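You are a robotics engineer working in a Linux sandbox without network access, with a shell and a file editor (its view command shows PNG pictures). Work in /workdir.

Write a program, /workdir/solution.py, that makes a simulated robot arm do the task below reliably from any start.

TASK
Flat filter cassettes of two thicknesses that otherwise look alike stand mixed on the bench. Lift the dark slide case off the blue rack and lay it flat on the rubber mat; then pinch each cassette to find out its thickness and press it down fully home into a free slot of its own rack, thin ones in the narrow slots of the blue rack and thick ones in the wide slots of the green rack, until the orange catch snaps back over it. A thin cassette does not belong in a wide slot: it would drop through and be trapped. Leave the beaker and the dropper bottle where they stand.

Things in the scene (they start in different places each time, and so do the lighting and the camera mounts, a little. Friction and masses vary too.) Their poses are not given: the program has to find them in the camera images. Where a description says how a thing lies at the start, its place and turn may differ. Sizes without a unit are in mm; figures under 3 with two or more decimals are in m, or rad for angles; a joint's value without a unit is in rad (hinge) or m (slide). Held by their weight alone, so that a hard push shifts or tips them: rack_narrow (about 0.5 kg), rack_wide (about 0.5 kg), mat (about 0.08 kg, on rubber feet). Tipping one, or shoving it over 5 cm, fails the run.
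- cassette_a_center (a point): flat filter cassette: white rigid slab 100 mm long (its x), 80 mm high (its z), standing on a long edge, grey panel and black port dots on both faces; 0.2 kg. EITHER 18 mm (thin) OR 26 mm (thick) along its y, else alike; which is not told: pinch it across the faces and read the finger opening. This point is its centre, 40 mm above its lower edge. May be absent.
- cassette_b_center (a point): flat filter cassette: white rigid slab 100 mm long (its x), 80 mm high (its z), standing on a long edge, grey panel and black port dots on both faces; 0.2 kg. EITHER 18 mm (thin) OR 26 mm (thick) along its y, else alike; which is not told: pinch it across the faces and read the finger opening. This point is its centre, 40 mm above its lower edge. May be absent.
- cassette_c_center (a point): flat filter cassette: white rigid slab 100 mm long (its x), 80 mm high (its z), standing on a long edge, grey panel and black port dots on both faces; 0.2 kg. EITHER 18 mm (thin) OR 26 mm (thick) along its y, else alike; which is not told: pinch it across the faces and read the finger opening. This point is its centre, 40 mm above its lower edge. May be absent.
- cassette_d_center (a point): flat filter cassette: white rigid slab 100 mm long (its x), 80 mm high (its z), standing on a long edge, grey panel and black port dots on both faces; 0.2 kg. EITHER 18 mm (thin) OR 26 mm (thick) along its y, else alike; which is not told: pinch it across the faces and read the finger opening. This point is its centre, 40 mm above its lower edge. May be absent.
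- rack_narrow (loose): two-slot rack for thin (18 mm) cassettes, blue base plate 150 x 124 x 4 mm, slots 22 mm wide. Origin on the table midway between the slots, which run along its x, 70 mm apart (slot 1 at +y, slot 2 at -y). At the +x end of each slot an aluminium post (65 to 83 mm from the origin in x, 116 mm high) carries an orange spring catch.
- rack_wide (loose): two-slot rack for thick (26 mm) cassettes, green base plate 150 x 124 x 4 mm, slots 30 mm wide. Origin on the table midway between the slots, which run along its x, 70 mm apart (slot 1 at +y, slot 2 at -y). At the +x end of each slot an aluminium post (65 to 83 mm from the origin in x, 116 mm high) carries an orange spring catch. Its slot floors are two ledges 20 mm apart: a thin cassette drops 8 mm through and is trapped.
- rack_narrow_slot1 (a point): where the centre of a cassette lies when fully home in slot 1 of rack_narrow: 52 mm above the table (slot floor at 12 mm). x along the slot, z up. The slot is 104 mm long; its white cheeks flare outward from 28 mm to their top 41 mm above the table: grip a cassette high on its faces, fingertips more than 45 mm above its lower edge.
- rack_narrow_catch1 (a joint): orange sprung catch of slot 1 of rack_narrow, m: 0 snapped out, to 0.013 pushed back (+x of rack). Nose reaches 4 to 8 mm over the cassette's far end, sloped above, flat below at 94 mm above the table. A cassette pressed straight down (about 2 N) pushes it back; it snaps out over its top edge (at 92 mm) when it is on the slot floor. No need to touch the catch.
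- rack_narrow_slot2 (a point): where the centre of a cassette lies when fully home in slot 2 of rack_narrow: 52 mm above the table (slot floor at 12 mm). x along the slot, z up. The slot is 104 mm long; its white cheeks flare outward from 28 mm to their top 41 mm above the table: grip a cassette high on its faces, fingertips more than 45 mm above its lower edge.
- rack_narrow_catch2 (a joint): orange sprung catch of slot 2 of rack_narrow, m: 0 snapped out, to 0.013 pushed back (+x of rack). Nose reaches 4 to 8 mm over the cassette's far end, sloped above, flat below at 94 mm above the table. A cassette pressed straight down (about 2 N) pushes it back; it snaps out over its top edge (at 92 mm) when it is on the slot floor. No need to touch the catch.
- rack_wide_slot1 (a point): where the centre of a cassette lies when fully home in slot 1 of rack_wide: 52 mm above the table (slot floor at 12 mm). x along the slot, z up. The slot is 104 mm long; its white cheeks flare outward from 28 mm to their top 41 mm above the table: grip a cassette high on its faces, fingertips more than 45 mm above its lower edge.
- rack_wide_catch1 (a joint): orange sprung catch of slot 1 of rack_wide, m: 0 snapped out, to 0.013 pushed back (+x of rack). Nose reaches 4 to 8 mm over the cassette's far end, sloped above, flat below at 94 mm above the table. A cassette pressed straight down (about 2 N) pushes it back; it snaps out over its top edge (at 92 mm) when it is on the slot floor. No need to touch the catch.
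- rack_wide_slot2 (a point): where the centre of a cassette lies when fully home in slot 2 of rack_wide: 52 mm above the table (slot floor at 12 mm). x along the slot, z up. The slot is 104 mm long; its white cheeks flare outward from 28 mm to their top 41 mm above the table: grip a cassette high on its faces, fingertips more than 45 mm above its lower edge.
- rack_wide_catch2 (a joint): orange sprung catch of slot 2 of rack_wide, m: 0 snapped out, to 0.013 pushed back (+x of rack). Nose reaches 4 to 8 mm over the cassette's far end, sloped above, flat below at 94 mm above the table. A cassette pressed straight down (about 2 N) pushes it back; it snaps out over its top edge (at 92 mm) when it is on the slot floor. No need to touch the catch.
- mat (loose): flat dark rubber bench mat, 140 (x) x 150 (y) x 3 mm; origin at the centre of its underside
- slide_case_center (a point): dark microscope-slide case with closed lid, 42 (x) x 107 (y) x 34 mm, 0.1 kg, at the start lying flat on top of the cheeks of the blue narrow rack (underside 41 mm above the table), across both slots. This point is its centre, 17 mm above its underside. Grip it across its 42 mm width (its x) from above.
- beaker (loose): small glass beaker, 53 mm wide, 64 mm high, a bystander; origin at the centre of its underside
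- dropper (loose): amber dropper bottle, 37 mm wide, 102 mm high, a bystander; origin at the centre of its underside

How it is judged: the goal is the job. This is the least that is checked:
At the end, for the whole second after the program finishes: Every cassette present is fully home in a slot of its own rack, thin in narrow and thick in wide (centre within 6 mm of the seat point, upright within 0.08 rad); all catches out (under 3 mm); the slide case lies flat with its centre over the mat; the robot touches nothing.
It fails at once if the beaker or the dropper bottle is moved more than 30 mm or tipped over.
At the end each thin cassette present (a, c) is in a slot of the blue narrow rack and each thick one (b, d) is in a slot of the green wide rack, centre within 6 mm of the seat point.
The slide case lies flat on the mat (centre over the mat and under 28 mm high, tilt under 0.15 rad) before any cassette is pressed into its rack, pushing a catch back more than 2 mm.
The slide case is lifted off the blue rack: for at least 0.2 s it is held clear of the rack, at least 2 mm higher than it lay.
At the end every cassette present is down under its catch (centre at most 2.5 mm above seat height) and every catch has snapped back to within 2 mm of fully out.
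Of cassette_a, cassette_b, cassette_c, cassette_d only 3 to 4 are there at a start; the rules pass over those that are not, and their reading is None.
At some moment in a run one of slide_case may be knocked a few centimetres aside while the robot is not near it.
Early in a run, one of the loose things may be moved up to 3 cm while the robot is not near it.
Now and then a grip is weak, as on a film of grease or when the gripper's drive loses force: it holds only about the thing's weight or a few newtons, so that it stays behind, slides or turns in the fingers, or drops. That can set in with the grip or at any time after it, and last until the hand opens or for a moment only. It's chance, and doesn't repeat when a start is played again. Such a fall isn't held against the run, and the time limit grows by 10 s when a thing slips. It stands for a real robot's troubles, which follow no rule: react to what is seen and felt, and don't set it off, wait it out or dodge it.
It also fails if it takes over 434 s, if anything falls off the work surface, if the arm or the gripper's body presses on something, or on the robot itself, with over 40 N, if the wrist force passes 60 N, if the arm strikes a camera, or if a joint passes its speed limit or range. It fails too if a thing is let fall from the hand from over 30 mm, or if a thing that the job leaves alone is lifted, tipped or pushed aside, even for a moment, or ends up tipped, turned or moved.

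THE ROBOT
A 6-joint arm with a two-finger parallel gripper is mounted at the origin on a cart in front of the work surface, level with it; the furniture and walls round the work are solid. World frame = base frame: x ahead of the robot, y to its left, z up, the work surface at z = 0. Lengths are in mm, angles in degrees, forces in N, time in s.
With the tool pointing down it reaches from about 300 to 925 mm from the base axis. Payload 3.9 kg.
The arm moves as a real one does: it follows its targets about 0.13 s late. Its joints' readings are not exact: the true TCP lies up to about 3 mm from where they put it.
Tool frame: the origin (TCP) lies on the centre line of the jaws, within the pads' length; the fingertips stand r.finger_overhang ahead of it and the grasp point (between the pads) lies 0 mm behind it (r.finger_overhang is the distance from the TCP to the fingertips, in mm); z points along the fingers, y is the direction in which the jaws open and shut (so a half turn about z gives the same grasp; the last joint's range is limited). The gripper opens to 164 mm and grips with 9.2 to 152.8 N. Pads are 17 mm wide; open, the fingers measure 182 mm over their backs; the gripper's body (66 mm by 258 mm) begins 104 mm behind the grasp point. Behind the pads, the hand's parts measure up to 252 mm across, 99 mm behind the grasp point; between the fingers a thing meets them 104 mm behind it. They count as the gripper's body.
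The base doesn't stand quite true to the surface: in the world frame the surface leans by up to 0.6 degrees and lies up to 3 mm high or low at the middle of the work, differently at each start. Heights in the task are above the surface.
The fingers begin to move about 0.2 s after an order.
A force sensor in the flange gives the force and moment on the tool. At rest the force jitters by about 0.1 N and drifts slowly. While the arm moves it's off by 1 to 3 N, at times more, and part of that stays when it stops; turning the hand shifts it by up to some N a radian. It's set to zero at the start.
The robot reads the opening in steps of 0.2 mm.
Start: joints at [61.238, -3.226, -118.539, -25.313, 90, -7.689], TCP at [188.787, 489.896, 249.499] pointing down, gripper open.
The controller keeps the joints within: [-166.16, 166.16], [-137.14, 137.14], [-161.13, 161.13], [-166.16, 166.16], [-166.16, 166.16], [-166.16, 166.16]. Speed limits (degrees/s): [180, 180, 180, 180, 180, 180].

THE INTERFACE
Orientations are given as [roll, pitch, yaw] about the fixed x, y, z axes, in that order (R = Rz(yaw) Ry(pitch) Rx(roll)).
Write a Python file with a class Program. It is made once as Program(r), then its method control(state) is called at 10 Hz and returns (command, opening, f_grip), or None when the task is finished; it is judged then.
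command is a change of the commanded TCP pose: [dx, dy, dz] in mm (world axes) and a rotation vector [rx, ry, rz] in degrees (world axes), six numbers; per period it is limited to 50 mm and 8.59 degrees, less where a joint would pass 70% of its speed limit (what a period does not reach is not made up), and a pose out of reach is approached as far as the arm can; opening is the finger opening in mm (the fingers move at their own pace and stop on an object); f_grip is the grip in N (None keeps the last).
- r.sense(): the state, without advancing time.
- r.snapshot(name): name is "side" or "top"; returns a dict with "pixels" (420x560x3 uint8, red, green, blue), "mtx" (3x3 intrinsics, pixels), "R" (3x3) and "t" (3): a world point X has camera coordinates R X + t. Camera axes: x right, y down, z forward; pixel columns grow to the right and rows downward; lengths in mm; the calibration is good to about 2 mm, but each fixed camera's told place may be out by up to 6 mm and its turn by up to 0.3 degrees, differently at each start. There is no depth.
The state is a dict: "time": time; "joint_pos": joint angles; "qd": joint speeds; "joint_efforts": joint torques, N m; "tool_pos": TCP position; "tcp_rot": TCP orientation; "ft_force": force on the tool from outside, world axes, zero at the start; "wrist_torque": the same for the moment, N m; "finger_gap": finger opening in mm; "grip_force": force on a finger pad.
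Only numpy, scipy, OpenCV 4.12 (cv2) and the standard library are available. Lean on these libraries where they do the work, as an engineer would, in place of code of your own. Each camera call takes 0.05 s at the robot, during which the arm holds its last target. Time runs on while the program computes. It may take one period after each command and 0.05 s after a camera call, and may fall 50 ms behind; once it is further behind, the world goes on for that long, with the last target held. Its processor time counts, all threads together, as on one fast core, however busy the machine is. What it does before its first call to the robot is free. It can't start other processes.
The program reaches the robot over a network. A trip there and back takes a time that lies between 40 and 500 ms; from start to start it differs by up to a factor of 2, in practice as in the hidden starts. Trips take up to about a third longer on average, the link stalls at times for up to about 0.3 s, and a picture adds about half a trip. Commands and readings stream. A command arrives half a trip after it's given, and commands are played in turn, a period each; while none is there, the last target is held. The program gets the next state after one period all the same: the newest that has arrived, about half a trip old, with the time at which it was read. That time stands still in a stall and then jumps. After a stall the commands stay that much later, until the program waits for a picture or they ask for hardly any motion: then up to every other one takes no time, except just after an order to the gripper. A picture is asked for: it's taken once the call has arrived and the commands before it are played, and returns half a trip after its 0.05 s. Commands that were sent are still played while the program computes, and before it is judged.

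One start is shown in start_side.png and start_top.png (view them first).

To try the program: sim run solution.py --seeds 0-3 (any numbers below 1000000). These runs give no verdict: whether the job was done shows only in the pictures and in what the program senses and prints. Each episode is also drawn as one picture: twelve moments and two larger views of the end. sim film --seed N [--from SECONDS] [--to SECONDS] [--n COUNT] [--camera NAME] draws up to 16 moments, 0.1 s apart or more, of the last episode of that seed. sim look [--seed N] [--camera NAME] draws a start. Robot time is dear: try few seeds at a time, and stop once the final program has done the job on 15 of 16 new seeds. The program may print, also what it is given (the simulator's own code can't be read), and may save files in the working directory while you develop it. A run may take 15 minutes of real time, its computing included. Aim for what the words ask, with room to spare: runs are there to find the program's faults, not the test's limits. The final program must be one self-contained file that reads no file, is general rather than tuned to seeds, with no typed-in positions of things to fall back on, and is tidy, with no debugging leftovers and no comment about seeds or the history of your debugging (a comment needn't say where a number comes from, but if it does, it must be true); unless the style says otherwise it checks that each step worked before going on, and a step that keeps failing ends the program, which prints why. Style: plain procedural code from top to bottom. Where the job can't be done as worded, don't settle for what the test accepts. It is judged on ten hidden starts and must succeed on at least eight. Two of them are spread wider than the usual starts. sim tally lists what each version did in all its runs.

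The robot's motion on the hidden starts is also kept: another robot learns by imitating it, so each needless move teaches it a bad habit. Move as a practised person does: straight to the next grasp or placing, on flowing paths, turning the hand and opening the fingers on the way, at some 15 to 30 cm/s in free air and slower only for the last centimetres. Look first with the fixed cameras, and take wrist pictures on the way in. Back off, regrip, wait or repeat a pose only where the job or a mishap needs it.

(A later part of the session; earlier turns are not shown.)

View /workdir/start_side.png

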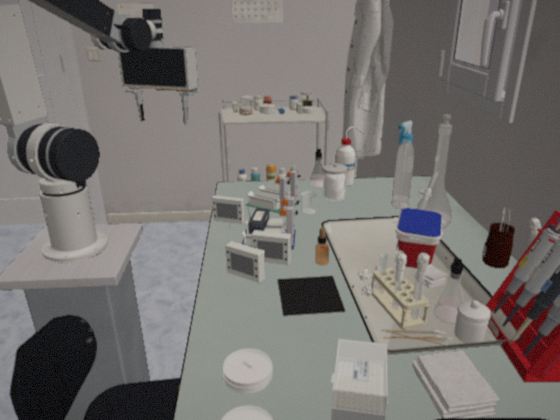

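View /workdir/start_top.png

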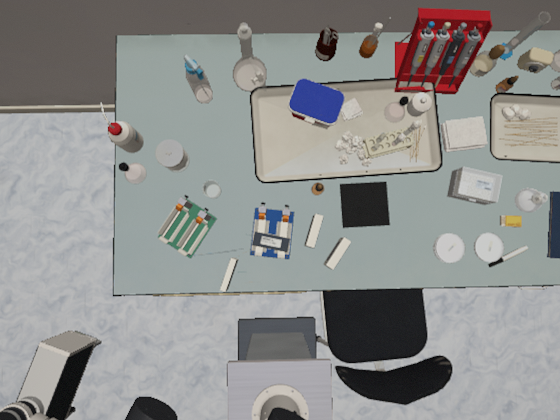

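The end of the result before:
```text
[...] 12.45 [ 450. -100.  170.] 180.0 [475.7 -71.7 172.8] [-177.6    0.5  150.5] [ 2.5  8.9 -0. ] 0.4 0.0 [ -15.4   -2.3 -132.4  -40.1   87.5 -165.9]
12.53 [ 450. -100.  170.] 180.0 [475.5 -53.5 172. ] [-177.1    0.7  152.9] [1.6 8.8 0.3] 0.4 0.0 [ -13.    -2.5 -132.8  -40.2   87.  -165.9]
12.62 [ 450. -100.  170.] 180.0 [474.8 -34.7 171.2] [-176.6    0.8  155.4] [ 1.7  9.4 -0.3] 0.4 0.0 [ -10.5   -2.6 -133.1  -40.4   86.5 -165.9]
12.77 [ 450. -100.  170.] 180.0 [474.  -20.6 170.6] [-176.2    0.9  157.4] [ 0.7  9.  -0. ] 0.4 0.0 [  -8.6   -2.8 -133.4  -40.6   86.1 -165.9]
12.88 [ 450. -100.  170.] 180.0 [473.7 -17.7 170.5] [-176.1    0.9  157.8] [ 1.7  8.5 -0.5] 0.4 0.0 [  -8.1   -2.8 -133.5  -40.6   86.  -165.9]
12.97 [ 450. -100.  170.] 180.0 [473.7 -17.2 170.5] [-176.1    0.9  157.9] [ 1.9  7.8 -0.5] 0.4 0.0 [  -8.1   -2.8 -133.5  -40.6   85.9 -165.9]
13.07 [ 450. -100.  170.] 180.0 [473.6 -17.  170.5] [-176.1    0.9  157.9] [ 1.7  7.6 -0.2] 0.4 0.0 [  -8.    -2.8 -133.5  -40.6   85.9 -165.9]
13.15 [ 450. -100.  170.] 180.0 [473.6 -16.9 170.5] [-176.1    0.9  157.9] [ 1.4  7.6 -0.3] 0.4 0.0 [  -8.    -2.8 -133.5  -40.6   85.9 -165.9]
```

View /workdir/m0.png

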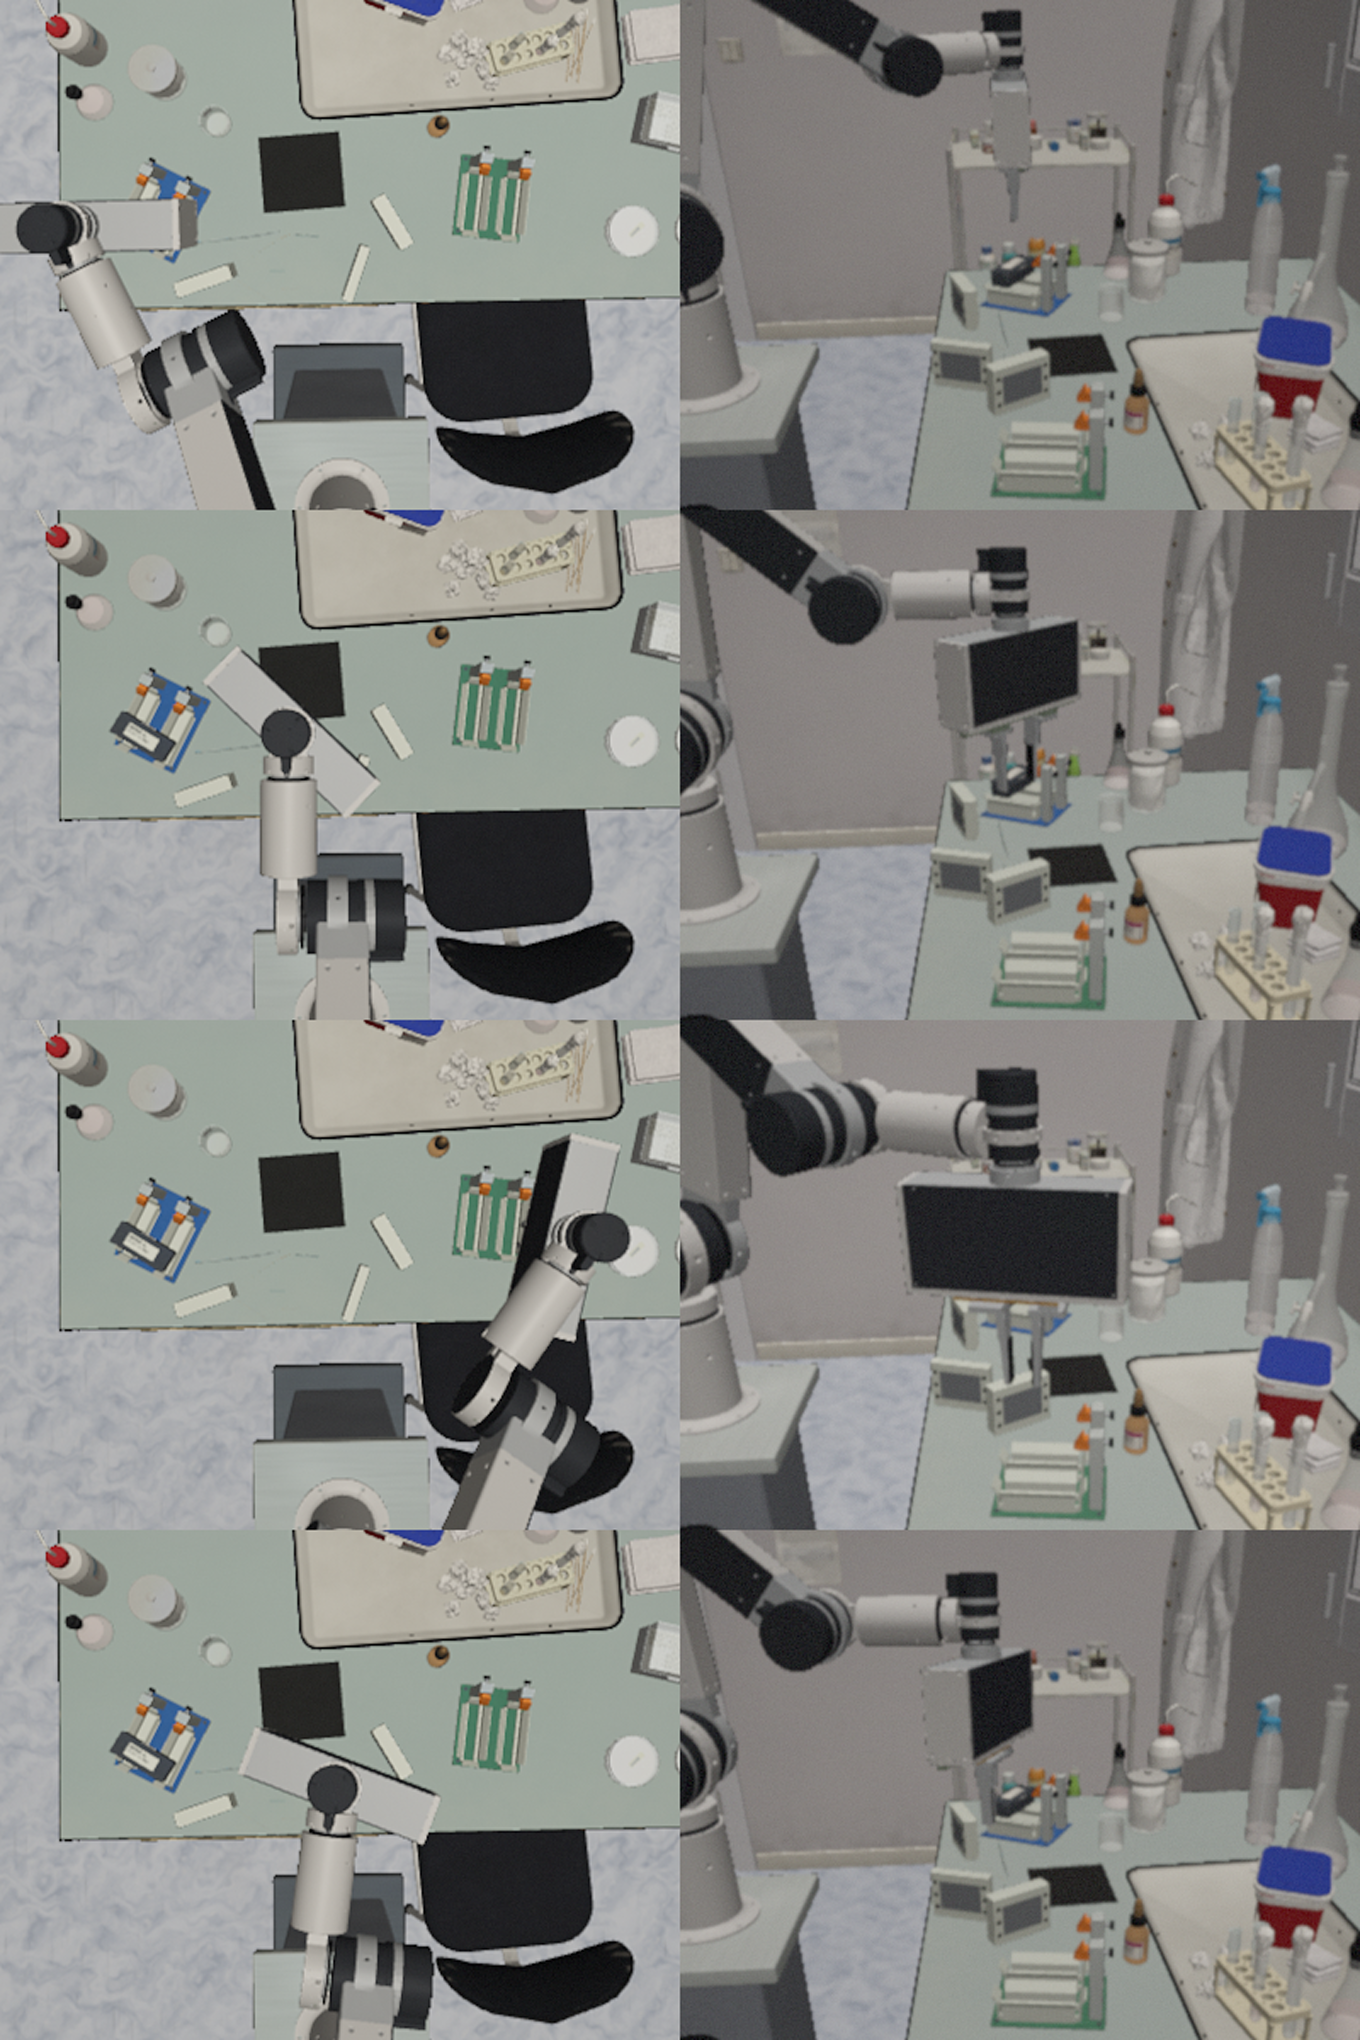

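View /workdir/pics/film_21_1.png

```bash
cd /workdir; sim look --seed 3 --camera foo; sim look --seed 3; sim film --seed 1 --n 1 --from 5 --to 6 --camera side; python3 -c "
import cv2,glob
for f in glob.glob('pics/*'): print(f,cv2.imread(f).shape)
import pickle,numpy as np
for f in sorted(glob.glob('data/cap*')):
  d=pickle.load(open(f,'rb'));print([np.round(-d[n][0]['R'].T@d[n][0]['t']) for n in ('top','side')],d['top'][0]['mtx'][[0,0,1],[0,2,2]])
"
```

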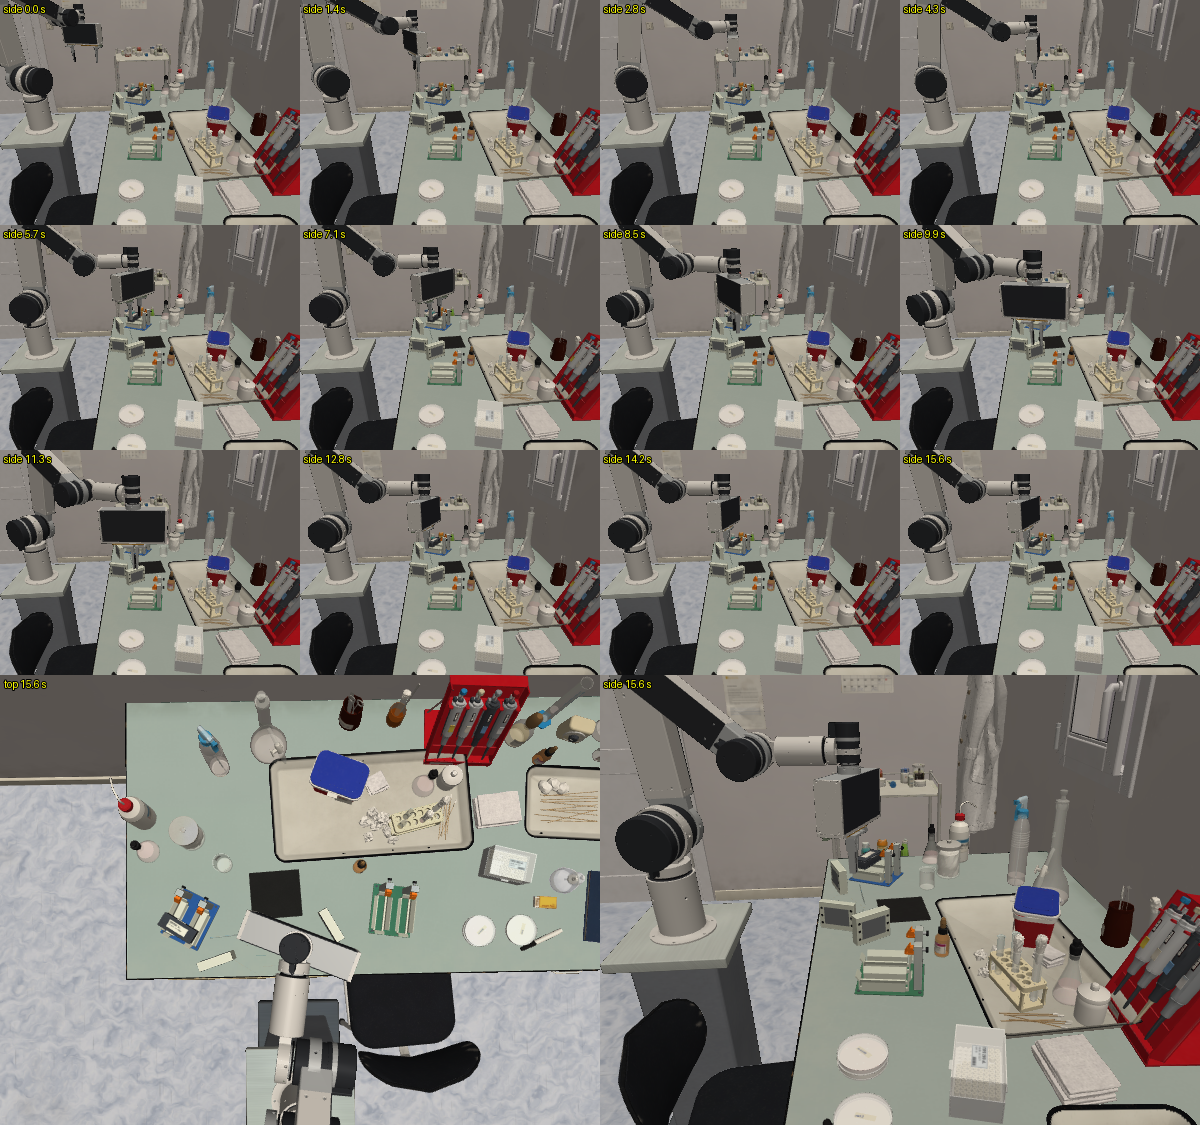

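```text
picture: /workdir/pics/look_2.png
picture: /workdir/pics/part_0_1.png
pics/part_0_1.png (450, 1200, 3)
pics/film_21_1.png (1125, 1200, 3)
pics/look_2.png (420, 560, 3)
[array([ 534.,    8., 1391.]), array([  515., -1196.,   640.])] [445.40336365 280.15873787 206.00321523]
[array([ 523.,   10., 1398.]), array([  493., -1204.,   611.])] [445.40336365 280.15873787 206.00321523]
[array([ 498.,   -6., 1418.]), array([  522., -1211.,   612.])] [445.40336365 280.15873787 206.00321523]
[array([ 510.,   -5., 1411.]), array([  486., -1205.,   623.])] [445.40336365 280.15873787 206.00321523]
[array([ 506.,  -10., 1419.]), array([  514., -1205.,   624.])] [445.40336365 280.15873787 206.00321523]
[array([ 533.,    9., 1391.]), array([  504., -1193.,   645.])] [445.40336365 280.15873787 206.00321523]
[array([ 516.,  -14., 1419.]), array([  500., -1208.,   642.])] [445.40336365 280.15873787 206.00321523]
[array([ 503.,   14., 1410.]), array([  522., -1191.,   632.])] [445.40336365 280.15873787 206.00321523]
[array([ 517.,    6., 1388.]), array([  491., -1225.,   600.])] [445.40336365 280.15873787 206.00321523]
[array([ 504.,    6., 1417.]), array([  515., -1218.,   627.])] [445.40336365 280.15873787 206.00321523]
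[array([ 521.,   -3., 1423.]), array([  511., -1183.,   613.])] [445.40336365 280.15873787 206.00321523]
[array([ 495.,    9., 1386.]), array([  495., -1202.,   621.])] [445.40336365 280.15873787 206.00321523]
[array([ 532.,  -13., 1398.]), array([  524., -1222.,   617.])] [445.40336365 280.15873787 206.00321523]
[array([ 495.,    4., 1420.]), array([  511., -1211.,   642.])] [445.40336365 280.15873787 206.00321523]
[array([ 492.,    7., 1388.]), array([  523., -1184.,   623.])] [445.40336365 280.15873787 206.00321523]
[array([ 500.,  -22., 1385.]), array([  526., -1223.,   620.])] [445.40336365 280.15873787 206.00321523]
[array([ 498.,    5., 1423.]), array([  528., -1207.,   641.])] [445.40336365 280.15873787 206.00321523]
[array([ 517.,    3., 1387.]), array([  501., -1226.,   626.])] [445.40336365 280.15873787 206.00321523]
[array([ 482.,   -9., 1415.]), array([  492., -1204.,   648.])] [445.40336365 280.15873787 206.00321523]
[array([ 496.,  -11., 1416.]), array([  497., -1190.,   612.])] [445.40336365 280.15873787 206.00321523]
refused: cameras: side, top
```

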